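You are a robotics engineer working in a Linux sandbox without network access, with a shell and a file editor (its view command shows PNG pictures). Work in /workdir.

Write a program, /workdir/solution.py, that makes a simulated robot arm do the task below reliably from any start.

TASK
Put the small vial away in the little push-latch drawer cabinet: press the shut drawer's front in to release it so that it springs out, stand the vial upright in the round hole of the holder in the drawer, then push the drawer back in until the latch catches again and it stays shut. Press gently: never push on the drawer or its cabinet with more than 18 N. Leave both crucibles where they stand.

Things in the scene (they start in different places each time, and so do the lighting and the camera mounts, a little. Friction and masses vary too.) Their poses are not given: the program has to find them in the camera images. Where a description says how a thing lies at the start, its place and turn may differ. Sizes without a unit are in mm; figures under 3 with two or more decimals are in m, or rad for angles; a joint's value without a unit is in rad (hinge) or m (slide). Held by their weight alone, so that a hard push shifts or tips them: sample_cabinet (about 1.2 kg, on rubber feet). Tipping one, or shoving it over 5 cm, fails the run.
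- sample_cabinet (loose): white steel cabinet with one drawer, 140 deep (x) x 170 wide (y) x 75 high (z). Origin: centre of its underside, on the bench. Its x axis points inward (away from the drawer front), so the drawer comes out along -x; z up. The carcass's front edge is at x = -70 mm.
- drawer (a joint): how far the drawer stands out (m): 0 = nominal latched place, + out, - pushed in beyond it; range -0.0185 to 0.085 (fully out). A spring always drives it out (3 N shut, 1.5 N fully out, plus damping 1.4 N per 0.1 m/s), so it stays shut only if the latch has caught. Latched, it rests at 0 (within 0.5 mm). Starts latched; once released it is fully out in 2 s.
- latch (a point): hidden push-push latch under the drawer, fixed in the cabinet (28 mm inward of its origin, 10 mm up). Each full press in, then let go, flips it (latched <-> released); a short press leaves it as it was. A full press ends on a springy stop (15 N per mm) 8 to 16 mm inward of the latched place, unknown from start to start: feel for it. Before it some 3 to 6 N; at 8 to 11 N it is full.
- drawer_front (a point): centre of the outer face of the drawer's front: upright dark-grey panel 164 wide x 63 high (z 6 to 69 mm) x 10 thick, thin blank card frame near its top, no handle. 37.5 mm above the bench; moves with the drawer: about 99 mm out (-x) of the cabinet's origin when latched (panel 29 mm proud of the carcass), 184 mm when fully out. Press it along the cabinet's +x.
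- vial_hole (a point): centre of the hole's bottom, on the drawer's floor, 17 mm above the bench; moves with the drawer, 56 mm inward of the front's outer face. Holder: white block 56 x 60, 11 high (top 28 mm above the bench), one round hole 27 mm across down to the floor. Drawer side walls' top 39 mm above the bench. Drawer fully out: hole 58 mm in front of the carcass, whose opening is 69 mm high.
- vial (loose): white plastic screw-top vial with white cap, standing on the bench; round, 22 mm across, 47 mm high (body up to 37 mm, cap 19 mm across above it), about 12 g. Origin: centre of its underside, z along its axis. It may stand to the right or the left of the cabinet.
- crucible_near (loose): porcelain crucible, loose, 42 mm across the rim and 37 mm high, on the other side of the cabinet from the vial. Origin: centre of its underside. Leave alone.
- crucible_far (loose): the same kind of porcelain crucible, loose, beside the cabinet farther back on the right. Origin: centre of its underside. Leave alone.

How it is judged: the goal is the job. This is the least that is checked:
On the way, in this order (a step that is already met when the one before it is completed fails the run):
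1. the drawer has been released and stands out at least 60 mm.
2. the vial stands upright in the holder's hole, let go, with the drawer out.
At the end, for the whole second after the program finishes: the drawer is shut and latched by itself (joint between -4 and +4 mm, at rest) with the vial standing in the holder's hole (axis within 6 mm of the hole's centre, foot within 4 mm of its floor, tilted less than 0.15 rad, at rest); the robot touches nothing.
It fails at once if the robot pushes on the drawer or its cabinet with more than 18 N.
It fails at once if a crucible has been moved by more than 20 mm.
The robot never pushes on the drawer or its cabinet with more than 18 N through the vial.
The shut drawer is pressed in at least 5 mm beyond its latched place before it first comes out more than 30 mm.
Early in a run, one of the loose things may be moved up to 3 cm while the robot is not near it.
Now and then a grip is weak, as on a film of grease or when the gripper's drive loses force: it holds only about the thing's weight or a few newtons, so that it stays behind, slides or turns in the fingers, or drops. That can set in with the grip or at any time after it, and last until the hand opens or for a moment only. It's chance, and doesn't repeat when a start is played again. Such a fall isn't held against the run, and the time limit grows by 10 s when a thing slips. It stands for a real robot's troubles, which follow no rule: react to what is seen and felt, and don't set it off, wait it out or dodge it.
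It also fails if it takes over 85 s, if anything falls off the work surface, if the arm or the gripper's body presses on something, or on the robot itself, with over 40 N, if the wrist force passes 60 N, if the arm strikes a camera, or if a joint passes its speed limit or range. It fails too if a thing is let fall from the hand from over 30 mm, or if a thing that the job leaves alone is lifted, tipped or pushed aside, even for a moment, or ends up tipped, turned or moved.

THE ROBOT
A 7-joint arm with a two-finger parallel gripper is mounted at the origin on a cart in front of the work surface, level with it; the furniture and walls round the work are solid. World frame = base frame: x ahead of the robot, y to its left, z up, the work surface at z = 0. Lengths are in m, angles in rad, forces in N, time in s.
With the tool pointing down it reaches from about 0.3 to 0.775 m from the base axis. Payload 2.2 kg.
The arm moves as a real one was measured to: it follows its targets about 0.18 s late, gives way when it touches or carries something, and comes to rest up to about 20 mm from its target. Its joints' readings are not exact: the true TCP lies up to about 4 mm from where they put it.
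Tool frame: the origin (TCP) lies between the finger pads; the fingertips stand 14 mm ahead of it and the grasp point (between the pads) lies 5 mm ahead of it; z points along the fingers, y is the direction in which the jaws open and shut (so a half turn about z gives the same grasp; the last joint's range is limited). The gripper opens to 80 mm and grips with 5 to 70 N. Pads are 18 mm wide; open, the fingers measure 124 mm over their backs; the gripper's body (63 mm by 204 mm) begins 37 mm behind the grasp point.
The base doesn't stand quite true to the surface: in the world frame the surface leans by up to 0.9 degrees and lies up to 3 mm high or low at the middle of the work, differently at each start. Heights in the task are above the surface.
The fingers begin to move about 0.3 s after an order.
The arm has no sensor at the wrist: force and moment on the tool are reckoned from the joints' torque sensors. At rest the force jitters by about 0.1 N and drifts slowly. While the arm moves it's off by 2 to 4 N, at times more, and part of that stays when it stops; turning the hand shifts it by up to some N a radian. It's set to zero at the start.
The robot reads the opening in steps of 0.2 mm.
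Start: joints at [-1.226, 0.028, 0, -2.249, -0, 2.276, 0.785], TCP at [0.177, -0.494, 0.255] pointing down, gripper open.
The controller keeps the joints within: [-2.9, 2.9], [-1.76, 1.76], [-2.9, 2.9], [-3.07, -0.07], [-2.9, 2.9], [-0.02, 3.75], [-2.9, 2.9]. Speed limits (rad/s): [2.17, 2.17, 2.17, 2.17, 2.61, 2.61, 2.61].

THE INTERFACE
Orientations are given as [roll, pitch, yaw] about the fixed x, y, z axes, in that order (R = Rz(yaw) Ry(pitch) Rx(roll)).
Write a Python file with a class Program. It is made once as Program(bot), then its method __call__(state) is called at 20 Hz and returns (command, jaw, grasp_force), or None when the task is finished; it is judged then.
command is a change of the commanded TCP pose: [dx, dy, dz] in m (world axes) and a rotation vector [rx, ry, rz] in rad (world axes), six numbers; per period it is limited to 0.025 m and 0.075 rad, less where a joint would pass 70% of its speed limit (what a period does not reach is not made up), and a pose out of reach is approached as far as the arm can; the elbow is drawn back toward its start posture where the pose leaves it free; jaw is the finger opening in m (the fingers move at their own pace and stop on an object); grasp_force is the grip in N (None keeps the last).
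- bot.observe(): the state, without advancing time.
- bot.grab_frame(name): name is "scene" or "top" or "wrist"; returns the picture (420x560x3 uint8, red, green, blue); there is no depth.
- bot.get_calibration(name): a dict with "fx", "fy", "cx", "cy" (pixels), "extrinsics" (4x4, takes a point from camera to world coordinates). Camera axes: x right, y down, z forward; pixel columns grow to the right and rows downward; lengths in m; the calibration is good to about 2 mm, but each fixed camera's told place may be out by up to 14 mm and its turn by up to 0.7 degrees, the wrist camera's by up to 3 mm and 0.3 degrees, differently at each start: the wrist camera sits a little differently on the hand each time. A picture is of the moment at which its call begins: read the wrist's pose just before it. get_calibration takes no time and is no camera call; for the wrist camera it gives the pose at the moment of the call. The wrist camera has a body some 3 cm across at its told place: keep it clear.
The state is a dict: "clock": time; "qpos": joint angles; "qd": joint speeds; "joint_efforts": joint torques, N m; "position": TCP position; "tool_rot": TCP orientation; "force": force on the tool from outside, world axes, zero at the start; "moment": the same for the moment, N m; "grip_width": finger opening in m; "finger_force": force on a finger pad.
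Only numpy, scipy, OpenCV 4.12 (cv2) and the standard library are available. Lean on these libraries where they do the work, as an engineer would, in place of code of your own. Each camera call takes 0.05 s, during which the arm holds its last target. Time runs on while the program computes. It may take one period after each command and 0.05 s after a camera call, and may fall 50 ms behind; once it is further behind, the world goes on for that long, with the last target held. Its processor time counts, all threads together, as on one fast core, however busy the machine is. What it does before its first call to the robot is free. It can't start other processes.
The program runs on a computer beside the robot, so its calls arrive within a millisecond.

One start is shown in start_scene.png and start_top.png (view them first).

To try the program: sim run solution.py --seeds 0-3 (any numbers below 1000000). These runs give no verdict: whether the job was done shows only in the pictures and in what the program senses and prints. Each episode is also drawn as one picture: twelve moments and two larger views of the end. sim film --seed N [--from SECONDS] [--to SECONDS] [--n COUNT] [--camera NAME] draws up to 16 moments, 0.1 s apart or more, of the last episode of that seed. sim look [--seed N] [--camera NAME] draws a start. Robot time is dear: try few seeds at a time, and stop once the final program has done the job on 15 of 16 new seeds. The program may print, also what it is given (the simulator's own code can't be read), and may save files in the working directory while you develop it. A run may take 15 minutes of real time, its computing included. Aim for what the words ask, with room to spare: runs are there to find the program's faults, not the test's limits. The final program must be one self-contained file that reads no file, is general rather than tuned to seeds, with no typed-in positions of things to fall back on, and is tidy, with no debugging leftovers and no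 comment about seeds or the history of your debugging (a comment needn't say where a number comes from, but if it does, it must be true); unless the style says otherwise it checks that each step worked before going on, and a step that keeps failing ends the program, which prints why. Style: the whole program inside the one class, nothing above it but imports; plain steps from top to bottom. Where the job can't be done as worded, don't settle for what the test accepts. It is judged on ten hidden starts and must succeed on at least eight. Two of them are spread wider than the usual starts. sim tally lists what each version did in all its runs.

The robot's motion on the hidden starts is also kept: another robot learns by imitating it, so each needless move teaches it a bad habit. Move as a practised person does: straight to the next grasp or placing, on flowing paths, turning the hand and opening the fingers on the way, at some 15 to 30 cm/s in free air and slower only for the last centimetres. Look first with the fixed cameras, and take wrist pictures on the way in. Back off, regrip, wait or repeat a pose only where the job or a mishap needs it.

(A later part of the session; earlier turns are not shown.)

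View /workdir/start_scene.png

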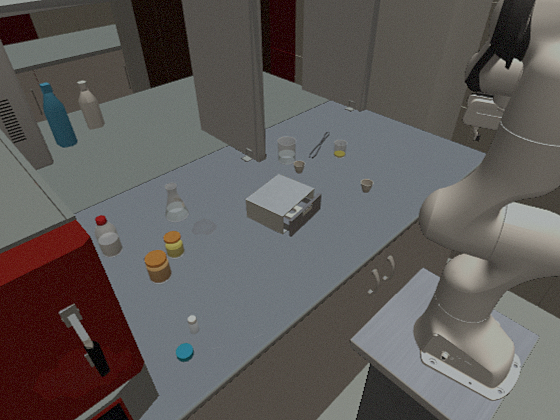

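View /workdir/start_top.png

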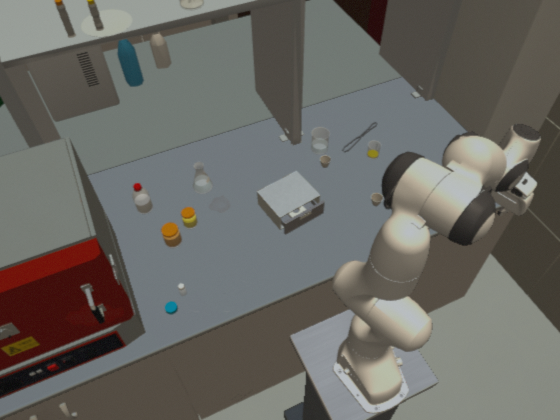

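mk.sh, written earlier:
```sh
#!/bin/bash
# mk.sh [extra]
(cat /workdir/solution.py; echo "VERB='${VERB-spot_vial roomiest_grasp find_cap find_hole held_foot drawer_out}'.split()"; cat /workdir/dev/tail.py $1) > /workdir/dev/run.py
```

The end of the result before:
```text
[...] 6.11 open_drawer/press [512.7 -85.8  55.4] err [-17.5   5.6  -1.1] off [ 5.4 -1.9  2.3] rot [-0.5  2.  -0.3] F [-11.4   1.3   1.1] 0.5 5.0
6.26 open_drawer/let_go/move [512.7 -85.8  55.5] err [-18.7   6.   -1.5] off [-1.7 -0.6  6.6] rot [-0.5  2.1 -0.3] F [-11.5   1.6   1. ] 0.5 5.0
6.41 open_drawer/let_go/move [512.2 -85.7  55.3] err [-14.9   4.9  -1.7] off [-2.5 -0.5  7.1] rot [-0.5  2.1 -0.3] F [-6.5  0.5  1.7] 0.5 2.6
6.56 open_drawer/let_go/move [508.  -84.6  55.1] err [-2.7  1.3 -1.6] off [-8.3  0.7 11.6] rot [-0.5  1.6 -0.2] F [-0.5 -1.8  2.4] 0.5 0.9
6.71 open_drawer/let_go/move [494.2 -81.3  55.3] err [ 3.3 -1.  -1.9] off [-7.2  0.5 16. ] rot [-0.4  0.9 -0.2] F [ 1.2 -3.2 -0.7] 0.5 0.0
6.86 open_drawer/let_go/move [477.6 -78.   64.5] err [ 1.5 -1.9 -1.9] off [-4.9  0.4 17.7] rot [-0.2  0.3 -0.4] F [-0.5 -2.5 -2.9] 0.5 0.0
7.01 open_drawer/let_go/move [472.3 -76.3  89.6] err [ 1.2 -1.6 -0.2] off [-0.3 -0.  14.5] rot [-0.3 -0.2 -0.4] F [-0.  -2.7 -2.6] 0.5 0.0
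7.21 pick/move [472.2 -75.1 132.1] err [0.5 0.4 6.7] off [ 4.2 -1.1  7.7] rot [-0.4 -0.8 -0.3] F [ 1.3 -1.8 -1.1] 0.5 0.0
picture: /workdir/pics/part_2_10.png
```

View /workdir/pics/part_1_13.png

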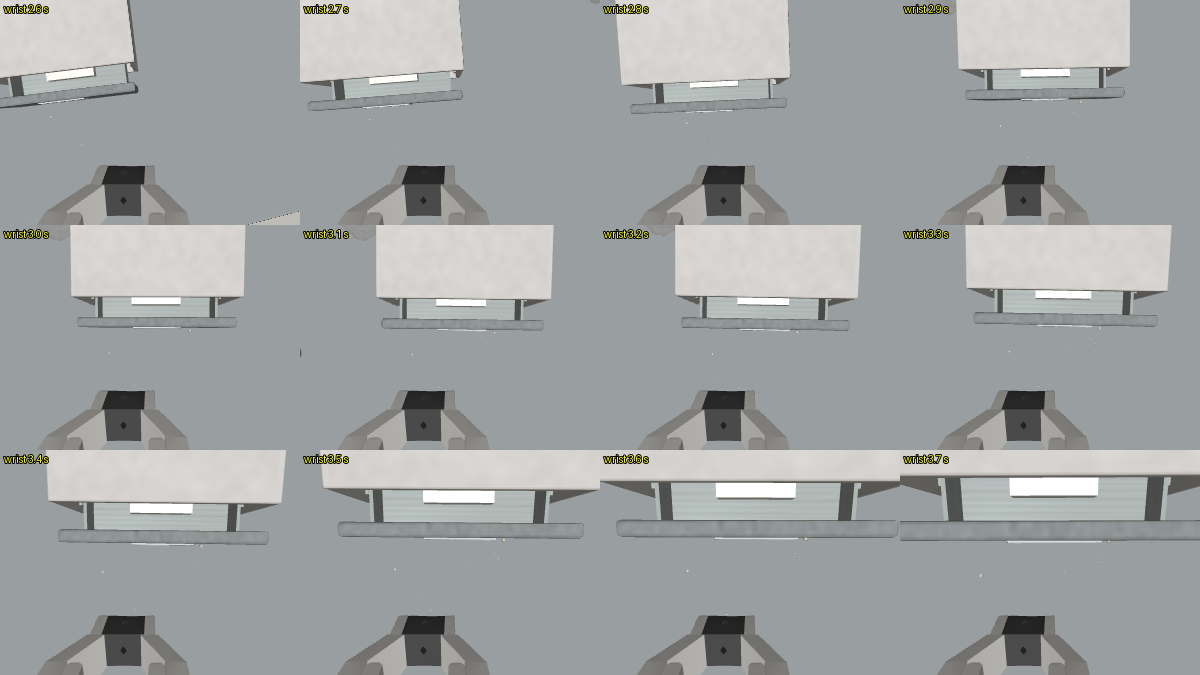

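```bash
cd /workdir; cat -n solution.py | sed -n 1,380p
```

```bash
cd /workdir; cat -n solution.py | sed -n 380,800p; cat dev/mk.sh dev/ed.py; ls dev
```

View /workdir/pics/part_2_10.png

```text
     1	from collections import deque
     2	from types import SimpleNamespace
     3	
     4	import cv2
     5	import numpy as np
     6	from scipy.ndimage import map_coordinates
     7	from scipy.optimize import least_squares
     8	from scipy.spatial.transform import Rotation
     9	
    10	
    11	class Program:
    12	    """Opens the push-latch drawer, stands the vial in its holder and shuts the drawer again.
    13	
    14	    A hand pose is [x, y, z, yaw, lean]; a positive lean tips the fingers toward the wrist camera's side.
    15	    A frame is [x, y, z, yaw]. The steps are generators that yield one command a period.
    16	    """
    17	
    18	    # Cabinet and drawer, in the cabinet's frame.
    19	    TOP_HALF = (0.069, 0.084)  # inside its rounded edges
    20	    TOP_Z = 0.075
    21	    FRONT_X = -0.099
    22	    PANEL_Z = 0.069
    23	    PANEL_THICKNESS = 0.010
    24	    TRAVEL = 0.085
    25	    SPRING = 3.5
    26	    HOLE_X = -0.043
    27	    FLOOR_Z = 0.017
    28	    HOLDER_HALF = (0.028, 0.030)
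    29	    HOLDER_Z = 0.028
    30	    # Centres and half sizes of the carcass, the open drawer's tray and its front panel.
    31	    BOXES = np.array([[0.0, 0.0, 0.0375, 0.07, 0.085, 0.0375],
    32	                      [-0.122, 0.0, 0.0195, 0.052, 0.067, 0.0195],
    33	                      [-0.179, 0.0, 0.0345, 0.005, 0.082, 0.0345]])
    34	    # Vial.
    35	    VIAL_HEIGHT = 0.047
    36	    VIAL_RADIUS = 0.011
    37	    CAP_RADIUS = 0.0086  # of its flat top
    38	    # Hand.
    39	    GRASP_POINT = (0.002, 0.0, 0.005)
    40	    GRIP_HEIGHT = 0.031
    41	    GRIP_FORCE = 20.0
    42	    JAW_OPEN = 0.046
    43	    PRESS_LEAN = 0.14
    44	    PRESS_Z = 0.050
    45	    PRESS_REACH = 0.011
    46	    PRESS_FORCES = (10.7, 12.0, 12.5)
    47	    CARRY_Z = 0.125
    48	    RIGHTING_LEAN = -0.7
    49	    FINGER_ROW = 295
    50	    # Points on the gripper's body, the open fingers, the wrist camera and the wrist, in the tool frame.
    51	    HAND = np.array([(x, y, z) for x in (-0.0315, 0.0315) for y in np.linspace(-0.102, 0.102, 13) for z in (-0.032, -0.07)]
    52	                    + [(x, side * y, z) for x in (-0.01, 0.01) for side in (-1, 1)
    53	                       for y, z in ((0.011, 0.014), (0.033, 0.014), (0.04, -0.005), (0.045, -0.02))]
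    54	                    + [(0.066 + x, 0.013 + y, -0.079 + z) for x, y, z in 0.017 * np.r_[np.eye(3), -np.eye(3)]]
    55	                    + [(0.05 * np.cos(turn), 0.05 * np.sin(turn), z) for turn in range(6) for z in (-0.14, -0.22)])
    56	    MAP_CELL = 0.005
    57	    # Motion.
    58	    PERIOD = 0.05
    59	    SPEED = 0.27
    60	    RESPONSE = np.array([0.0, 0.07, 0.19, 0.25, 0.24, 0.16, 0.09])  # share of a command met, period by period
    61	    # Spring model of how the arm gives way, fitted to its logged motion.
    62	    JOINT_STIFFNESS = np.diag([40.0, 30.0, 50.0, 25.0, 35.0, 25.0, 10.0])
    63	    TOOL_STIFFNESS = np.diag([250.0, 250.0, 250.0, 8.0, 8.0, 8.0])
    64	    JOINT_DRAG = np.array([0.0, 3.8, 0.7, 3.0, 0.1, 0.3, 0.2])
    65	    JOINT_FRICTION = np.array([0.05, 0.27, 0.18, 0.7, 0.75, 0.54, 0.3])
    66	    # Each link's length, twist and offset (modified Denavit-Hartenberg), the last one ending at the TCP.
    67	    LINKS = ((0, 0, 0.333), (0, -1, 0), (0, 1, 0.316), (0.0825, 1, 0), (-0.0825, -1, 0.384), (0, 1, 0), (0.088, 1, 0.206))
    68	
    69	    def __init__(self, bot):
    70	        cv2.setNumThreads(1)
    71	        self.bot = bot
    72	        self.steps = self.job()
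    73	
    74	    def __call__(self, state):
    75	        self.state = state
    76	        try:
    77	            return next(self.steps, None)
    78	        except RuntimeError as why:
    79	            print(f"Stopped: {why}")
    80	            return None
    81	
    82	    # ------------------------------------------------------------------ the job
    83	
    84	    def job(self):
    85	        self.start_servo()
    86	        foot = self.survey()
    87	        yield from self.open_drawer()
    88	        for _ in range(4):
    89	            if (yield from self.pick(foot)) and (yield from self.place()):
    90	                break
    91	            foot = yield from self.recover(foot)
    92	            if self.seated(foot):
    93	                break
    94	        else:
    95	            raise RuntimeError("the vial could not be put into the holder")
    96	        yield from self.shut_drawer()
    97	        print("Done: the vial is in the holder and the drawer is latched.")
    98	
    99	    def survey(self):
   100	        """Finds the cabinet, the vial and the obstacles round them with the fixed cameras."""
   101	        views = [self.look("scene"), self.look("top")]
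   102	        bench = np.array([0.58, 0.0, 0.0, 0.0])
   103	        frames = [self.find_cabinet(view, bench, 0.5, np.arange(-0.8, 0.81, 0.1), 1e-5) for view in views]
   104	        frames = [frame for frame in frames if frame is not None]
   105	        if not frames:
   106	            raise RuntimeError("the cabinet cannot be found")
   107	        self.cabinet = np.mean(frames, axis=0)
   108	        foot = self.spot_vial(views)
   109	        self.map_obstacles(views, foot)
   110	        return foot
   111	
   112	    def open_drawer(self):
   113	        for height in (0.18, 0.28):
   114	            lookout = np.r_[self.at_front(0.026, height)[:4], 2 * self.PRESS_LEAN]
   115	            yield from self.move(lookout, blend=0.008, end_speed=0.03)
   116	            found = self.find_cabinet(self.look("wrist"), self.cabinet, 0.2, [0.0], 0.002)
   117	            if found is not None:
   118	                break
   119	        else:
   120	            raise RuntimeError("the wrist camera does not see the cabinet")
   121	        self.cabinet = found
   122	        yield from self.move(self.at_front(0.024, 0.10), speed=0.2, blend=0.015, end_speed=0.2)
   123	        self.track_cabinet(self.look("wrist"), 0.001)
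   124	        for force in self.PRESS_FORCES:
   125	            yield from self.press(0.0, force)
   126	            if (yield from self.let_go()) > 0.006:
   127	                self.hole = self.point(self.cabinet, self.HOLE_X - self.TRAVEL, 0, self.FLOOR_Z)
   128	                return
   129	            print("The drawer is still latched.")
   130	        raise RuntimeError("the drawer does not come out")
   131	
   132	    def pick(self, foot):
   133	        """Grips the standing vial from above; False if it is not in the hand afterwards."""
   134	        yaw, lean = self.roomiest_grasp(foot)
   135	        self.jaw = self.JAW_OPEN
   136	
   137	        def above(height):
   138	            return self.grasp_pose(foot + [0, 0, self.GRIP_HEIGHT + height], yaw, lean)
   139	
   140	        for height, window, speed in ((0.105, 0.075, self.SPEED), (0.045, 0.025, 0.16)):
   141	            yield from self.move(above(height), speed=speed, blend=0.008, end_speed=0.1)
   142	            cap = self.find_cap(self.look("wrist"), foot + [0, 0, self.VIAL_HEIGHT], window)
   143	            if cap is None:
   144	                print("The vial is not where it was expected.")
   145	                return False
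   146	            foot = cap - [0, 0, self.VIAL_HEIGHT]
   147	        if self.gaps(above(0.0))[0] < 0.012:
   148	            yield from self.feel_down(above(0.0), 0.04)
   149	        else:
   150	            yield from self.move(above(0.0), speed=0.12)
   151	            yield from self.wait(0.8, until=lambda: np.linalg.norm(self.state["position"] - self.target[:3]) < 0.009)
   152	        yield from self.grip(2 * self.VIAL_RADIUS)
   153	        if self.dropped():
   154	            print("The fingers missed the vial.")
   155	            return False
   156	        held = self.find_cap(self.look("wrist"), cap, 0.01)
   157	        self.gripped_cap = self.in_hand(cap) * [1, 0, 1] if held is None else self.in_hand(held)
   158	        return True
   159	
   160	    def place(self):
   161	        """Carries the vial to the holder and stands it in the hole; False if it does not end up there."""
   162	        lifted = np.r_[self.target[:2], self.CARRY_Z, self.target[3:]]
   163	        yield from self.move(lifted, speed=0.2, blend=0.04, end_speed=0.2, until=self.dropped)
   164	        yield from self.move(np.r_[self.hole[:2], self.CARRY_Z, self.cabinet[3], self.target[4]],
   165	                             blend=0.01, end_speed=0.04, until=self.dropped)
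   166	        for _ in range(3):
   167	            for height, speed in ((0.042, 0.12), (0.021, 0.07)):
   168	                if not self.dropped():
   169	                    goal = self.aim()
   170	                    yield from self.move(goal + [0, 0, height, 0, 0], speed=speed, blend=0.003, end_speed=speed / 2,
   171	                                         until=self.dropped)
   172	            if self.dropped():
   173	                print("The vial slipped out of the fingers.")
   174	                return False
   175	            if (yield from self.insert(goal)):
   176	                break
   177	            print("The vial met the hole's rim.")
   178	            yield from self.move(goal + [0, 0, 0.042, 0, 0], speed=0.1)
   179	        else:
   180	            raise RuntimeError("the vial does not go into the hole")
   181	        yield from self.release(self.JAW_OPEN)
   182	        yield from self.move(self.target + [0, 0, 0.062, 0, 0], speed=0.18, blend=0.012, end_speed=0.1)
   183	        cap = self.find_cap(self.look("wrist"), self.hole + [0, 0, self.VIAL_HEIGHT], 0.008)
   184	        if cap is None or not self.seated(cap - [0, 0, self.VIAL_HEIGHT]):
   185	            print("The vial does not stand in the hole.")
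   186	            return False
   187	        return True
   188	
   189	    def aim(self):
   190	        """The hand pose that seats the vial, from one picture of both the hole and the held vial."""
   191	        view = self.look("wrist")
   192	        self.find_hole(view)
   193	        return np.r_[self.hole - self.rotation(self.target).apply(self.held_foot(view)), self.target[3:]]
   194	
   195	    def insert(self, goal):
   196	        """Lowers the vial into the hole, holding back above the rim until it is centred; False if it meets the rim."""
   197	        rim = self.HOLDER_Z - self.FLOOR_Z
   198	        free = deque([self.state["force"][2]], maxlen=4)
   199	        aimed = False
   200	        for period in range(80):
   201	            if not aimed and self.state["position"][2] - goal[2] < rim + 0.02:
   202	                goal, aimed = self.aim(), True
   203	            offset = self.state["position"] - goal[:3]
   204	            if offset[2] > rim + 0.004:
   205	                free.append(self.state["force"][2])
   206	            if offset[2] < 0.002 or self.state["force"][2] - np.mean(free) > 4.5:
   207	                break
   208	            centred = np.linalg.norm(offset[:2]) < 0.0012 + 0.00007 * period or offset[2] < rim
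   209	            lowest = goal[2] + (0.0 if centred else rim + 0.005)
   210	            self.velocity = 8.0 * (goal - self.target)
   211	            self.velocity[2] = np.clip(7.0 * (lowest - self.target[2]), -0.035, 0.0)
   212	            yield from self.step()
   213	        return self.state["position"][2] - goal[2] < rim / 2
   214	
   215	    def shut_drawer(self):
   216	        out = self.TRAVEL
   217	        self.jaw = 0.0
   218	        yield from self.move(self.at_front(out + 0.022, 0.113), speed=0.22, blend=0.012, end_speed=0.12)
   219	        for force in self.PRESS_FORCES:
   220	            yield from self.press(out, force)
   221	            if abs((yield from self.let_go())) < 0.004:
   222	                yield from self.move(self.target + [0, 0, 0.01, 0, 0])
   223	                yield from self.wait(0.2)
   224	                return
   225	            print("The latch did not catch.")
   226	            yield from self.move(self.at_front(out + 0.022, 0.113), speed=0.15)
   227	        raise RuntimeError("the drawer does not stay shut")
   228	
   229	    def press(self, out, force):
   230	        """Comes down before the drawer, which stands `out`, and pushes it in until its stop resists with `force`."""
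   231	        inward = np.array([np.cos(self.cabinet[3]), np.sin(self.cabinet[3]), 0.0])
   232	        front = self.at_front(0.0, self.PRESS_Z)
   233	        yield from self.move(self.at_front(out + 0.022, self.PRESS_Z), speed=0.16, blend=0.012, end_speed=0.05)
   234	        if out > 0:
   235	            yield from self.move(self.at_front(out - 0.004, self.PRESS_Z), speed=0.07, blend=0.004, end_speed=0.07)
   236	            yield from self.move(self.at_front(0.012, self.PRESS_Z), speed=0.12, blend=0.004, end_speed=0.03)
   237	
   238	        # The force reading drifts, so it is zeroed on the last stretch, where only the drawer's spring may act.
   239	        spring = self.SPRING * inward * (out > 0)
   240	        zeros = deque([self.state["force"] + spring], maxlen=4)
   241	        for _ in range(160):
   242	            depth = (self.state["position"] - front[:3]) @ inward
   243	            self.pressing = self.pressing or depth > -0.003
   244	            if not self.pressing:
   245	                zeros.append(self.state["force"] + spring)
   246	            felt = np.mean(zeros, axis=0) - self.state["force"]
   247	            push = (felt @ inward + 2 * self.state["finger_force"]) / 2  # by the joints and by the two pads
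   248	            if push > force or np.linalg.norm(felt) > force + 3.0 or depth > 0.023:
   249	                return
   250	            aside = np.r_[-0.002 * felt, 0, 0] if self.pressing else 6.0 * (front - self.target)
   251	            aside[:3] -= inward * (aside[:3] @ inward)
   252	            speed = min(np.interp(depth, [-0.01, 0.003], [0.04, 0.015]), np.interp(push, [5, 7, 9], [0.04, 0.015, 0.01]))
   253	            self.velocity = np.r_[speed * inward, 0, 0] + aside
   254	            yield from self.step()
   255	
   256	    def let_go(self):
   257	        """Draws back and up from the drawer's front; returns how far the drawer then stands out."""
   258	        yield from self.move(self.at_front(0.022, self.PRESS_Z + 0.006), speed=0.14, blend=0.012, end_speed=0.14)
   259	        self.pressing = False
   260	        yield from self.move(np.r_[self.at_front(0.026, 0.135)[:4], 0.04], speed=0.2, blend=0.008, end_speed=0.1)
   261	        view = self.look("wrist")
   262	        self.track_cabinet(view)
   263	        return self.drawer_out(view)
   264	
   265	    # ------------------------------------------------------------------ after a slip
   266	
   267	    def recover(self, origin):
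   268	        """Finds the lost vial, stands it up if it lies on the bench, and returns its foot."""
   269	        for _ in range(5):
   270	            foot, lying = yield from self.search(origin)
   271	            if foot is not None:
   272	                return foot
   273	            print("The vial lies on its side.")
   274	            yield from self.stand_up(*lying)
   275	        raise RuntimeError("the vial cannot be stood up")
   276	
   277	    def search(self, origin):
   278	        """Looks down from here, then along the vial's way; returns (standing foot, None) or (None, lying pose)."""
   279	        spots = [self.state["position"][:2], self.hole[:2], (self.hole[:2] + origin[:2]) / 2, origin[:2]]
   280	        self.jaw = max(self.jaw, self.JAW_OPEN)
   281	        yield from self.move(np.r_[self.target[:2], 0.2, self.target[3:]], speed=0.2, blend=0.06, end_speed=0.2)
   282	        for spot in spots:
   283	            for _ in range(2):
   284	                yield from self.move(self.lookout(spot))
   285	                yield from self.wait(0.5)
   286	                view = self.look("wrist")
   287	                for around, window, heights in ((self.hole, 0.008, (0.0,)),
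   288	                                                (np.r_[spot, self.cabinet[2]], 0.16, (0.0,)),
   289	                                                (self.hole, 0.05, (0.0, self.HOLDER_Z - self.FLOOR_Z))):
   290	                    cap = self.find_cap(view, around + [0, 0, self.VIAL_HEIGHT], window, heights)
   291	                    if cap is not None:
   292	                        return cap - [0, 0, self.VIAL_HEIGHT], None
   293	                likeness, centre, heading = self.find_lying(view, spot)
   294	                if likeness > 0.75:
   295	                    return None, (centre, heading)
   296	                if likeness < 0.56:
   297	                    break
   298	                spot = centre[:2]  # a doubtful find is looked at from straight above
   299	        raise RuntimeError("the vial is neither standing nor lying free on the bench; it may lie in the drawer")
   300	
   301	    def lookout(self, spot):
   302	        """An upright pose above a spot, turned no more than its surroundings ask."""
   303	        yaws = [yaw for yaw in self.target[3] + np.arange(-1.5, 1.51, 0.15) if self.reachable(spot, yaw, 0.0)]
   304	        return max((np.r_[spot, 0.2, yaw, 0.0] for yaw in yaws),
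   305	                   key=lambda pose: min(self.gaps(pose)[0], 0.03) - 0.01 * abs(pose[3] - self.target[3]))
   306	
   307	    def stand_up(self, centre, heading):
   308	        """Stands the lying vial up by a quarter turn of the leaning hand, or first moves it where that can be done."""
   309	        def over(spot, yaw, lean):
   310	            return self.grasp_pose(np.r_[spot[:2], bench + 0.004 + 0.009 * (np.cos(lean) + abs(np.sin(lean)))], yaw, lean)
   311	
   312	        def room(pose):
   313	            return self.gaps(pose).min() if self.reachable(pose, *pose[3:]) else -1.0
   314	
   315	        bench = centre[2] - self.VIAL_RADIUS
   316	        grips = [(quarter, lean) for quarter in range(-4, 5) for lean in (0.0, -0.45, 0.45)]
   317	        grips += [(quarter, self.RIGHTING_LEAN) for quarter in (-4, 0, 4)]
   318	        quarter, lean = max(grips, key=lambda grip: min(room(over(centre, heading + grip[0] * np.pi / 2, grip[1])), 0.015)
   319	                            + 0.006 * (grip[1] == self.RIGHTING_LEAN) - 0.002 * (grip[0] % 2 + (grip[1] != 0)))
   320	        take = over(centre, heading + quarter * np.pi / 2, lean)
   321	        if room(take) < 0.002:
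   322	            raise RuntimeError("the vial lies where the hand has no room to grip it")
   323	
   324	        options = []
   325	        for reach in (0.43, 0.49, 0.55, 0.61):
   326	            for bearing in np.arange(-0.8, 0.81, 0.1):
   327	                spot = reach * np.array([np.cos(bearing), np.sin(bearing)])
   328	                if lean == self.RIGHTING_LEAN:
   329	                    upright = np.r_[spot, bench + self.VIAL_HEIGHT / 2 - 0.004]
   330	                    plans = [[self.grasp_pose(upright, bearing + 1.7, lean + np.pi / 2)]]
   331	                else:
   332	                    plans = [[over(spot, bearing + (turn + quarter * np.pi / 2 + 2) % (2 * np.pi) - 2, lean),
   333	                              over(spot, bearing + turn, self.RIGHTING_LEAN)] for turn in (-1.2, 0.4, 1.6)]
   334	                options += [(min(*map(room, poses), 0.03) - 0.03 * np.linalg.norm(spot - centre[:2]), *poses[0])
   335	                            for poses in plans]
   336	        put = np.array(max(options)[1:])
   337	
   338	        width = self.VIAL_HEIGHT if quarter % 2 else 2 * self.VIAL_RADIUS
   339	        self.jaw = width + 0.024
   340	        yield from self.come_down(take)
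   341	        yield from self.grip(width)
   342	        yield from self.move(np.r_[take[:2], 0.13, take[3:]], speed=0.15, blend=0.02, end_speed=0.1)
   343	        if not self.dropped():
   344	            yield from self.come_down(put)
   345	        yield from self.release(width + 0.024)
   346	
   347	    def come_down(self, goal):
   348	        yield from self.move(np.r_[goal[:2], 0.13, goal[3:]], speed=0.22, blend=0.008)
   349	        yield from self.feel_down(goal, 0.018 if self.gaps(goal)[0] > 0.012 else 0.065)
   350	
   351	    def feel_down(self, goal, last):
   352	        """Goes down to a pose, slowly over the `last` stretch, and stops where something is felt."""
   353	        yield from self.move(goal + [0, 0, last + 0.005, 0, 0], speed=0.12, blend=0.002, end_speed=0.025)
   354	        yield from self.move(goal + [0, 0, last - 0.005, 0, 0], speed=0.025, blend=0.002, end_speed=0.025)
   355	        free = self.state["force"][2]
   356	
   357	        def felt():
   358	            return self.state["force"][2] - free > 4.5
   359	
   360	        yield from self.move(goal, speed=0.025, until=felt)
   361	        yield from self.wait(0.3, until=felt)
   362	        self.target[2] = self.state["position"][2]
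   363	
   364	    # ------------------------------------------------------------------ geometry
   365	
   366	    @staticmethod
   367	    def rotation(pose):
   368	        return Rotation.from_euler("xyz", [np.pi, -pose[4], pose[3]])
   369	
   370	    @staticmethod
   371	    def point(frame, x, y, z):
   372	        """World position of a point, or of arrays of points, given in a frame."""
   373	        cos, sin = np.cos(frame[3]), np.sin(frame[3])
   374	        return frame[:3] + np.stack(np.broadcast_arrays(cos * x - sin * y, sin * x + cos * y, z), axis=-1)
   375	
   376	    def jacobian(self, joints):
   377	        link, axes, origins = np.eye(4), [], []
   378	        for (length, twist, offset), angle in zip(self.LINKS, joints):
   379	            turn = Rotation.from_euler("XZ", [twist * np.pi / 2, angle]).as_matrix()
   380	            link = link @ np.vstack([np.c_[turn, offset * turn[:, 2] + [length, 0, 0]], [0, 0, 0, 1]])
```

```text
   380	            link = link @ np.vstack([np.c_[turn, offset * turn[:, 2] + [length, 0, 0]], [0, 0, 0, 1]])
   381	            axes.append(link[:3, 2])
   382	            origins.append(link[:3, 3])
   383	        return np.c_[np.cross(axes, link[:3, 3] - np.array(origins)), axes].T
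   384	
   385	    def at_front(self, gap, z):
   386	        """Pressing pose with the fingertips `gap` before the latched drawer's front.
   387	
   388	        The hand leans so that only the tips touch, but stands upright farther out, where the arm is tightly folded.
   389	        """
   390	        position = self.point(self.cabinet, self.FRONT_X - self.PRESS_REACH - gap, 0, z)
   391	        return np.r_[position, self.cabinet[3], np.interp(gap, [0.02, 0.09], [self.PRESS_LEAN, 0.0])]
   392	
   393	    def grasp_pose(self, grasp_point, yaw, lean):
   394	        pose = np.r_[grasp_point, yaw, lean]
   395	        pose[:3] -= self.rotation(pose).apply(self.GRASP_POINT)
   396	        return pose
   397	
   398	    def in_hand(self, point):
   399	        return Rotation.from_euler("xyz", self.seen["tool_rot"]).inv().apply(point - self.seen["position"])
   400	
   401	    def seated(self, foot):
   402	        return np.linalg.norm(foot[:2] - self.hole[:2]) < 0.006 and abs(foot[2] - self.hole[2]) < 0.006
   403	
   404	    @staticmethod
   405	    def reachable(position, yaw, lean):
   406	        """Whether the wrist joints stay well inside their ranges at this yaw and lean."""
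   407	        turn = yaw - np.arctan2(position[1], position[0])
   408	        return -1.87 + 4.0 * max(lean, 0) < turn < 3.1 - 1.2 * max(-lean, 0)
   409	
   410	    def gaps(self, pose):
   411	        """The hand's distances from the cabinet and large things, from jar-sized things, and from low things."""
   412	        hand = pose[:3] + self.rotation(pose).apply(self.HAND)
   413	        cells = ((hand[:, :2] - self.map_origin) / self.MAP_CELL).T[::-1]
   414	        large, small, low = (map_coordinates(distance, cells, order=1, mode="nearest") for distance in self.distances)
   415	        local = Rotation.from_euler("z", -self.cabinet[3]).apply(hand - self.cabinet[:3])
   416	        outside = np.abs(local[:, None] - self.BOXES[:, :3]) - self.BOXES[:, 3:]
   417	        cabinet = np.linalg.norm(np.maximum(outside, 0), axis=2) + np.minimum(outside.max(axis=2), 0)
   418	        return np.array([min(large.min(), cabinet.min()),
   419	                         small[hand[:, 2] < 0.11].min(initial=1.0), low[hand[:, 2] < 0.05].min(initial=1.0)])
   420	
   421	    def roomiest_grasp(self, foot):
   422	        """Yaw and lean nearest the placing pose that keep the hand and its camera clear of obstacles."""
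   423	        options = []
   424	        for lean in (0.0, 0.12, 0.24):
   425	            for yaw in self.cabinet[3] + np.arange(-2.0, 2.01, 0.1):
   426	                if self.reachable(foot, yaw, lean):
   427	                    large, small, _ = self.gaps(self.grasp_pose(foot + [0, 0, self.GRIP_HEIGHT], yaw, lean))
   428	                    room = min(large, 0.04) + 3 * min(large, 0.008) + 0.5 * min(small, 0.025)
   429	                    options.append((room - 0.006 * abs(yaw - self.cabinet[3]) - 0.02 * lean, yaw, lean))
   430	        return max(options)[1:]
   431	
   432	    # ------------------------------------------------------------------ motion
   433	
   434	    def start_servo(self):
   435	        self.target = np.r_[self.state["position"], self.state["tool_rot"][2], 0.0]
   436	        self.velocity = np.zeros(5)
   437	        self.trim = np.zeros(6)
   438	        self.sliding = np.zeros(7)
   439	        self.pressing = False
   440	        self.history = deque([np.r_[self.target, self.trim]] * len(self.RESPONSE), maxlen=len(self.RESPONSE))
   441	        self.sent_position = self.state["position"].copy()
   442	        self.sent_rotation = Rotation.from_euler("xyz", self.state["tool_rot"])
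   443	        self.jaw = 0.0
   444	
   445	    def step(self):
   446	        """One period: advances the target, leads the joints' drag and friction and trims off the remaining error."""
   447	        before, self.target = self.target, self.target + self.velocity * self.PERIOD
   448	        jacobian = self.jacobian(self.state["qpos"])
   449	        spin = (self.rotation(self.target) * self.rotation(before).inv()).as_rotvec() / self.PERIOD
   450	        rates = np.linalg.pinv(jacobian, rcond=0.02) @ np.r_[self.velocity[:3], spin]
   451	        if not self.pressing:
   452	            self.sliding = np.clip(self.sliding + rates * self.PERIOD / 0.005, -1, 1)
   453	            expected = self.RESPONSE @ np.array(self.history)
   454	            twisted = self.rotation(expected) * Rotation.from_euler("xyz", self.state["tool_rot"]).inv()
   455	            error = np.r_[expected[:3] - self.state["position"], twisted.as_rotvec()]
   456	            limit = np.repeat([0.025, 0.08], 3)
   457	            gain = np.interp(np.linalg.norm(self.velocity[:3]), [0.08, 0.2], [0.25, 0.1])
   458	            self.trim = np.clip(self.trim + gain * (error + expected[5:] - self.trim), -limit, limit)
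   459	        stiffness = self.JOINT_STIFFNESS + jacobian.T @ self.TOOL_STIFFNESS @ jacobian
   460	        torques = self.JOINT_DRAG * rates + self.JOINT_FRICTION * self.sliding
   461	        offset = self.trim + jacobian @ np.linalg.solve(stiffness, torques)
   462	
   463	        shift = self.target[:3] + offset[:3] - self.sent_position
   464	        turn = (Rotation.from_rotvec(offset[3:]) * self.rotation(self.target) * self.sent_rotation.inv()).as_rotvec()
   465	        shift *= 0.024 / max(np.linalg.norm(shift), 0.024)
   466	        turn *= 0.072 / max(np.linalg.norm(turn), 0.072)
   467	        self.sent_position = self.sent_position + shift
   468	        self.sent_rotation = Rotation.from_rotvec(turn) * self.sent_rotation
   469	        clock = self.state["clock"]
   470	        yield np.r_[shift, turn], self.jaw, self.GRIP_FORCE
   471	        periods = max(1, round((self.state["clock"] - clock) / self.PERIOD))
   472	        self.history.extendleft([np.r_[self.target, self.trim]] * periods)
   473	
   474	    def move(self, goal, speed=SPEED, blend=0.0003, end_speed=0.0, until=lambda: False):
   475	        """Steers the target to `goal`; with `blend` and `end_speed` it flows on into the next move."""
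   476	        def length(change):
   477	            return max(np.linalg.norm(change[:3]), 0.24 * np.linalg.norm(change[3:]), 1e-9)
   478	
   479	        while (left := length(goal - self.target)) > blend and not until():
   480	            pace = min(speed, np.sqrt(end_speed ** 2 + left), end_speed + 0.01 + left / 0.16, left / self.PERIOD)
   481	            change = (goal - self.target) * pace / left - self.velocity
   482	            self.velocity = self.velocity + change * min(1.0, 0.9 * self.PERIOD / length(change))
   483	            yield from self.step()
   484	
   485	    def wait(self, seconds, until=lambda: False):
   486	        for _ in range(round(seconds / self.PERIOD)):
   487	            if until():
   488	                return
   489	            self.velocity = np.zeros(5)
   490	            yield from self.step()
   491	
   492	    def grip(self, width):
   493	        self.jaw = 0.0
   494	        yield from self.wait(1.2, until=lambda: self.state["grip_width"] < width + 0.002)
   495	        yield from self.wait(0.1)
   496	
   497	    def release(self, opening):
   498	        self.jaw, held = opening, self.state["grip_width"]
   499	        yield from self.wait(1.0, until=lambda: self.state["grip_width"] > held + 0.003)
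   500	
   501	    def dropped(self):
   502	        return self.state["grip_width"] < 0.015
   503	
   504	    # ------------------------------------------------------------------ vision
   505	
   506	    def look(self, camera):
   507	        self.seen = self.bot.observe()
   508	        lens = self.bot.get_calibration(camera)
   509	        image = self.bot.grab_frame(camera)
   510	        matrix = np.array([[lens["fx"], 0, lens["cx"]], [0, lens["fy"], lens["cy"]], [0, 0, 1]])
   511	        return SimpleNamespace(
   512	            projection=matrix @ np.linalg.inv(lens["extrinsics"])[:3], eye=lens["extrinsics"][:3, 3],
   513	            colour=image, green=image[..., 1].astype(np.float32),
   514	            last_row=self.FINGER_ROW if camera == "wrist" else image.shape[0])
   515	
   516	    @staticmethod
   517	    def project(view, points):
   518	        pixels = points @ view.projection[:, :3].T + view.projection[:, 3]
   519	        return pixels[..., :2] / pixels[..., 2:]
   520	
   521	    def plan_view(self, view, image, frame, z, half, cell):
   522	        """The picture laid on the level plane `z` of a frame: columns along its x, rows along its y, 0 if unseen."""
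   523	        cells = round(half / cell)
   524	        corner, right, down = self.point(frame, cell * (np.array([0, 1, 0]) - cells),
   525	                                         cell * (np.array([0, 0, 1]) - cells), z)
   526	        plane = np.vstack([np.c_[right - corner, down - corner, corner], [0, 0, 1]])
   527	        return cv2.warpPerspective(image, view.projection @ plane, (2 * cells + 1,) * 2,
   528	                                   flags=cv2.INTER_LINEAR | cv2.WARP_INVERSE_MAP)
   529	
   530	    def best_cell(self, score, frame, z, cell):
   531	        """The highest value of a plan view, and its place in the world."""
   532	        _, best, _, place = cv2.minMaxLoc(score)
   533	        return best, self.point(frame, *(np.array(place) - score.shape[0] // 2) * cell, z)
   534	
   535	    def fit_outline(self, view, outline, guess, spread, reaches, last_row):
   536	        """Fits a bright shape's outline to the picture's edges; returns its pose and the share of edge found.
   537	
   538	        outline(pose) gives points on the outline and points 1 mm outside them.
   539	        """
   540	        pose, share = np.array(guess, float), 0.0
   541	        smooth = cv2.GaussianBlur(view.green, (0, 0), 0.8)
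   542	        for reach in reaches:
   543	            on, outside = (self.project(view, points) for points in outline(pose))
   544	            scale = np.linalg.norm(outside - on, axis=1)
   545	            normal = (outside - on) / scale[:, None]
   546	            half = max(2.5, 1000 * reach * np.median(scale))
   547	            steps = np.arange(-half, half, 0.5)
   548	            lines = on[:, None] + steps[:, None] * normal[:, None]
   549	            inside = ((lines > 1) & (lines < [smooth.shape[1] - 2, last_row - 2])).all(axis=(1, 2))
   550	            fall = -np.gradient(map_coordinates(smooth, [lines[..., 1], lines[..., 0]], order=1), axis=1)
   551	            peak = fall.max(axis=1, keepdims=True)
   552	            near = np.abs(steps - steps[fall.argmax(axis=1), None]) < 1.2
   553	            weight = np.maximum(fall - 0.5 * peak, 0) * near + 1e-9
   554	            edge = on + normal * (weight @ steps / weight.sum(axis=1))[:, None]
   555	            found = inside & (peak[:, 0] > 1.2)
   556	            if found.sum() < 10:
   557	                return np.array(guess, float), 0.0
   558	
   559	            def misfit(trial):
   560	                across = ((self.project(view, outline(trial)[0]) - edge) * normal).sum(axis=1)
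   561	                return np.r_[across[found], (trial - guess) / spread]
   562	
   563	            fit = least_squares(misfit, pose, loss="soft_l1" if reach > 0.002 else "cauchy", f_scale=0.7,
   564	                                x_scale=spread, max_nfev=8)
   565	            pose, share = fit.x, np.sum(np.abs(fit.fun[:found.sum()]) < 1.2) / inside.sum()
   566	        return pose, share
   567	
   568	    def rectangle(self, half, z):
   569	        along = np.linspace(-0.9, 0.9, 24)
   570	        side = np.ones_like(along)
   571	        x, y = np.r_[-side, side, along, along], np.r_[along, along, -side, side]
   572	        return lambda frame: (self.point(frame, half[0] * x, half[1] * y, z),
   573	                              self.point(frame, half[0] * x + 0.001 * np.trunc(x), half[1] * y + 0.001 * np.trunc(y), z))
   574	
   575	    def find_cabinet(self, view, around, half, turns, height_spread):
   576	        """Searches for the outline of the cabinet's white top and returns the cabinet's frame."""
   577	        cell, found = 0.004, []
   578	        deep, wide = (round(side / cell) for side in self.TOP_HALF)
   579	        for turn in turns:
   580	            frame = around + [0, 0, 0, turn]
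   581	            plan = self.plan_view(view, view.green[:view.last_row], frame, self.TOP_Z, half, cell)
   582	            sample = plan[::3, ::3]
   583	            white = cv2.GaussianBlur(np.clip(plan / np.median(sample[sample > 0]), 1.05, 1.35), (5, 5), 1.0)
   584	            seen = cv2.erode((plan > 0).astype(np.float32), np.ones((7, 7)))
   585	            along = cv2.boxFilter(cv2.Sobel(white, -1, 1, 0) * seen, -1, (1, 2 * wide + 1), normalize=False)
   586	            across = cv2.boxFilter(cv2.Sobel(white, -1, 0, 1) * seen, -1, (2 * deep + 1, 1), normalize=False)
   587	            score = (np.roll(along, deep, 1) - np.roll(along, -deep, 1)
   588	                     + np.roll(across, wide, 0) - np.roll(across, -wide, 0))
   589	            best, place = self.best_cell(score[30:-30, 30:-30], frame, 0.0, cell)
   590	            found.append((best, *place, frame[3]))
   591	        frame, share = self.fit_outline(view, self.rectangle(self.TOP_HALF, self.TOP_Z), np.array(max(found)[1:]),
   592	                                        [0.02, 0.02, height_spread, 0.1], (0.012, 0.006, 0.002), view.last_row)
   593	        return frame if share > 0.6 else None
   594	
   595	    def track_cabinet(self, view, height_spread=1e-5):
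   596	        frame, share = self.fit_outline(view, self.rectangle(self.TOP_HALF, self.TOP_Z), self.cabinet,
   597	                                        [0.005, 0.005, height_spread, 0.03], (0.008, 0.003, 0.001), view.last_row)
   598	        if share > 0.5:
   599	            self.cabinet = frame
   600	
   601	    def drawer_out(self, view):
   602	        """How far the drawer stands out, from where its front panel's lit top meets the dark inner face."""
   603	        cell = 0.001
   604	        plan = self.plan_view(view, view.green[:view.last_row], self.cabinet, self.PANEL_Z, 0.19, cell)
   605	        middle = len(plan) // 2
   606	        shade = np.median(plan[middle - 48:middle + 48], axis=0)
   607	        darkening = (np.roll(shade, 1) - np.roll(shade, -1)) / (np.roll(shade, 1) + 1)
   608	        out = self.FRONT_X + self.PANEL_THICKNESS - (np.arange(len(plan)) - middle) * cell
   609	        darkening *= (out > -0.008) & (np.roll(shade, 3) > 0)
   610	        return out[darkening.argmax()] if darkening.max() > 0.25 else self.TRAVEL
   611	
   612	    def find_hole(self, view):
   613	        """Measures the centre of the hole's bottom from the holder in the open drawer."""
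   614	        self.track_cabinet(view)
   615	        guess = np.r_[self.point(self.cabinet, self.HOLE_X - self.TRAVEL, 0, 0), self.cabinet[3]]
   616	        frame, share = self.fit_outline(view, self.rectangle(self.HOLDER_HALF, self.HOLDER_Z), guess,
   617	                                        np.array([0.005, 0.005, 0.002, 0.02]), (0.008, 0.003, 0.001), view.last_row)
   618	        if share < 0.5:
   619	            raise RuntimeError("the holder is not seen where the open drawer should have it")
   620	        self.cabinet[2] = frame[2]
   621	        self.hole = self.point(frame, 0, 0, self.FLOOR_Z)
   622	
   623	    def find_cap(self, view, around, window, heights=(0.0,)):
   624	        """The centre of the top of an upright vial's cap near a point in a wrist picture, or None."""
   625	        cell, frame = 0.001, np.r_[around, 0.0]
   626	        radius = np.hypot(*np.mgrid[-13:14, -13:14]) * cell
   627	        disc = (radius < 0.86 * self.CAP_RADIUS).astype(np.uint8)
   628	        ring = ((radius > 1.1 * self.CAP_RADIUS) & (radius < 1.35 * self.CAP_RADIUS)).astype(np.float32)
   629	        found = []
   630	        for z in heights:
   631	            plan = self.plan_view(view, view.green, frame, z, window + 0.013, cell)
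   632	            seen = cv2.erode((plan > 0).astype(np.float32), np.ones((3, 3)))
   633	            surround = cv2.filter2D(plan * seen, -1, ring) / (cv2.filter2D(seen, -1, ring) + 0.1)
   634	            darkest, brightest = cv2.erode(plan + 255 * (1 - seen), disc), cv2.dilate(plan, disc)
   635	            score = (darkest - surround - 0.5 * (brightest - darkest)) * (cv2.blur(seen, (15, 15)) > 0.4)
   636	            best, place = self.best_cell(score[13:-13, 13:-13], frame, z, cell)
   637	            found.append((best, *place))
   638	        turn = np.linspace(0, 2 * np.pi, 48, endpoint=False)
   639	        spokes = np.c_[np.cos(turn), np.sin(turn), np.zeros(48)]
   640	        cap, share = self.fit_outline(
   641	            view, lambda centre: (centre + self.CAP_RADIUS * spokes, centre + (self.CAP_RADIUS + 0.001) * spokes),
   642	            np.array(max(found)[1:]), np.full(3, 0.01), (0.002, 0.001, 0.001), len(view.green))
   643	        return cap if share > 0.65 and abs(cap[2] - max(found)[3]) < 0.015 else None
   644	
   645	    def find_lying(self, view, spot):
   646	        """The best match for a vial lying on the bench near a spot: its likeness, centre and the cap's heading."""
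   647	        cell, frame = 0.0015, np.r_[spot, self.cabinet[2], 0.0]
   648	        plan = self.plan_view(view, view.green[:view.last_row], frame, self.VIAL_RADIUS, 0.24, cell)
   649	        plan[plan == 0] = np.median(plan[plan > 0])
   650	        y, x = np.mgrid[-24:25, -24:25] * cell
   651	        found = []
   652	        for heading in np.linspace(-np.pi, np.pi, 48, endpoint=False):
   653	            along = x * np.cos(heading) + y * np.sin(heading) + self.VIAL_HEIGHT / 2
   654	            across = np.abs(y * np.cos(heading) - x * np.sin(heading))
   655	            body = (along > 0) & (along < 0.036) & (across < 0.009)
   656	            cap = (along > 0.039) & (along < self.VIAL_HEIGHT) & (across < 0.008)
   657	            template = cv2.GaussianBlur((0.4 * body + cap).astype(np.float32), (0, 0), 0.7)
   658	            best, place = self.best_cell(cv2.matchTemplate(plan, template, cv2.TM_CCOEFF_NORMED), frame, self.VIAL_RADIUS, cell)
   659	            found.append((best, *place, heading))
   660	        best, *centre, heading = max(found)
   661	        return best, np.array(centre), heading
   662	
   663	    def held_foot(self, view):
   664	        """Where the held vial's foot is in the tool frame, allowing for a slide or a swing between the pads."""
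   665	        expected = self.seen["position"] + Rotation.from_euler("xyz", self.seen["tool_rot"]).apply(self.gripped_cap)
   666	        cap = self.find_cap(view, expected, 0.012, (0.0, -0.008, -0.016))
   667	        moved = np.zeros(3) if cap is None else cap - expected
   668	        if abs(moved[2]) < 0.003:
   669	            # So small a change in range is noise; a shift across the line of sight swings the foot the other way.
   670	            sight = expected - view.eye
   671	            moved = (sight * moved[2] / sight[2] - moved) * self.GRIP_HEIGHT / (self.VIAL_HEIGHT - self.GRIP_HEIGHT)
   672	        return self.in_hand(expected + moved) + self.rotation(self.target).inv().apply([0, 0, -self.VIAL_HEIGHT])
   673	
   674	    def spot_vial(self, views):
   675	        """The foot of the standing vial, from the small white spot of its cap in the fixed cameras."""
   676	        cell, frame = 0.0025, np.array([0.5, 0.0, 0.0, 0.0])
   677	        ring = cv2.circle(np.zeros((17, 17), np.uint8), (8, 8), 7, 1)
   678	        scores = []
   679	        for view in views:
   680	            plan = self.plan_view(view, view.colour, frame, self.VIAL_HEIGHT, 0.56, cell)
   681	            plan = cv2.GaussianBlur(np.minimum(plan[..., 0], np.minimum(plan[..., 1], plan[..., 2])).astype(np.float32), (0, 0), 1.3)
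   682	            plan /= np.median(plan[100:-100:4, 150:-100:4])
   683	            scores.append(plan - np.maximum(cv2.dilate(plan, ring), 1.0))
   684	        y, x = (np.indices(plan.shape) - len(plan) // 2) * cell + frame[1::-1, None, None]
   685	        sideways = (y - self.cabinet[1]) * np.cos(self.cabinet[3]) - (x - self.cabinet[0]) * np.sin(self.cabinet[3])
   686	        allowed = (np.hypot(x, y) < 0.82) & (x > 0.28) & (np.abs(sideways) > self.TOP_HALF[1] + 0.035)
   687	        scores = [np.maximum(score, 0) * allowed for score in scores]
   688	        near = np.ones((29, 29), np.uint8)
   689	        agreed = [score + 0.5 * np.minimum(score, cv2.dilate(other, near)) for score, other in (scores, scores[::-1])]
   690	        spots = sorted((self.best_cell(score, frame, 0.0, cell) for score in agreed), key=lambda spot: -spot[0])
   691	        if spots[0][0] < 0.15:
   692	            raise RuntimeError("the vial cannot be found")
   693	        return np.mean([place for _, place in spots if np.linalg.norm(place - spots[0][1]) < 0.05], axis=0)
   694	
   695	    def map_obstacles(self, views, foot):
   696	        """Maps the distance from large, jar-sized and low things: what is unlike the bench to both fixed cameras."""
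   697	        frame = np.array([0.5, 0.0, 0.0, 0.0])
   698	        tall = low = 1
   699	        for view in views:
   700	            high, flat = (cv2.blur(self.plan_view(view, view.colour, frame, z, 0.7, self.MAP_CELL), (2, 2)) for z in (0.06, 0.02))
   701	            bench = np.median(high[70:-70:2, 100:-80:2], axis=(0, 1))
   702	            tall = tall & (np.abs(high / bench - 1).max(axis=2) > 0.2).astype(np.uint8)
   703	            marked = (cv2.absdiff(flat, cv2.medianBlur(flat, 25)) / bench).max(axis=2) > 0.12
   704	            low = low & cv2.dilate(marked.astype(np.uint8), np.ones((5, 5)))
   705	        tall = cv2.morphologyEx(tall, cv2.MORPH_CLOSE, np.ones((3, 3)))
   706	        self.map_origin = frame[:2] - len(tall) // 2 * self.MAP_CELL
   707	
   708	        # The cabinet is known by its own shape, and the vial is no obstacle.
   709	        keep = np.ones_like(tall)
   710	        corners = self.point(self.cabinet, np.array([-0.16, -0.16, 0.12, 0.12]), np.array([-0.12, 0.13, 0.13, -0.12]), 0)
   711	        cells = np.round((np.vstack([corners, foot])[:, :2] - self.map_origin) / self.MAP_CELL).astype(np.int32)
   712	        cv2.fillConvexPoly(keep, cells[:4], 0)
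   713	        cv2.circle(keep, cells[4].tolist(), 10, 0, -1)
   714	        masks = [cv2.morphologyEx(tall * keep, cv2.MORPH_OPEN, np.ones((size, size))) for size in (17, 5)] + [low * keep]
   715	        self.distances = [self.MAP_CELL * (cv2.distanceTransform(1 - mask, cv2.DIST_L2, 5)
   716	                                           - cv2.distanceTransform(mask, cv2.DIST_L2, 5)) for mask in masks]
#!/bin/bash
# mk.sh [extra]
(cat /workdir/solution.py; echo "VERB='${VERB-spot_vial roomiest_grasp find_cap find_hole held_foot drawer_out}'.split()"; cat /workdir/dev/tail.py $1) > /workdir/dev/run.py
import re
def sub(a,b,f='/workdir/solution.py'):
    s=open(f).read(); assert s.count(a)==1,(s.count(a),a); open(f,'w').write(s.replace(a,b))
def meth(name,new,f='/workdir/solution.py'):
    s=open(f).read(); m=re.search(r'    def %s\(.*?(?=\n    (def |@|# ---)|\Z)'%name,s,re.S); assert m,name
    open(f,'w').write(s[:m.start()]+new.strip('\n')+'\n'*bool(new.strip())+s[m.end()+(not new.strip()):])
L1.pkl
L10752.pkl
L11571.pkl
L11620.pkl
L11839.pkl
L12457.pkl
L12996.pkl
L13114.pkl
L13157.pkl
L13407.pkl
L14356.pkl
L14560.pkl
L2.pkl
L910752.pkl
L911571.pkl
L913157.pkl
L913407.pkl
L914560.pkl
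L9535.pkl
L9651.pkl
L99651.pkl
a.png
a.py
a_13157.pkl
b.png
cap.py
cap0.pkl
cap1.pkl
cap2.pkl
cap3.pkl
cap4.pkl
cap5.pkl
cap6.pkl
cap7.pkl
cl.py
drop.py
e1.py
e2.py
e3.py
e4.py
e5.py
e6.py
e7.py
e8.py
ed.py
ex1.pkl
ex1.py
fr.py
fr2.py
fr3.py
fr4.py
id.py
id2.py
ik.py
ik2.py
keep
ld.py
mk.sh
off.py
p1.py
r.png
run.py
scene_a.png
scene_b.png
sum.py
t1.py
t10.py
t11.py
t2.py
t3.py
t4.py
t5.py
t6.py
t7.py
t8.py
t9.py
tail.py
top_a.png
top_b.png
tri.py
v1.py
v2.py
v3.py
v4.py
v5.py
w.png
when.py
z.png
```

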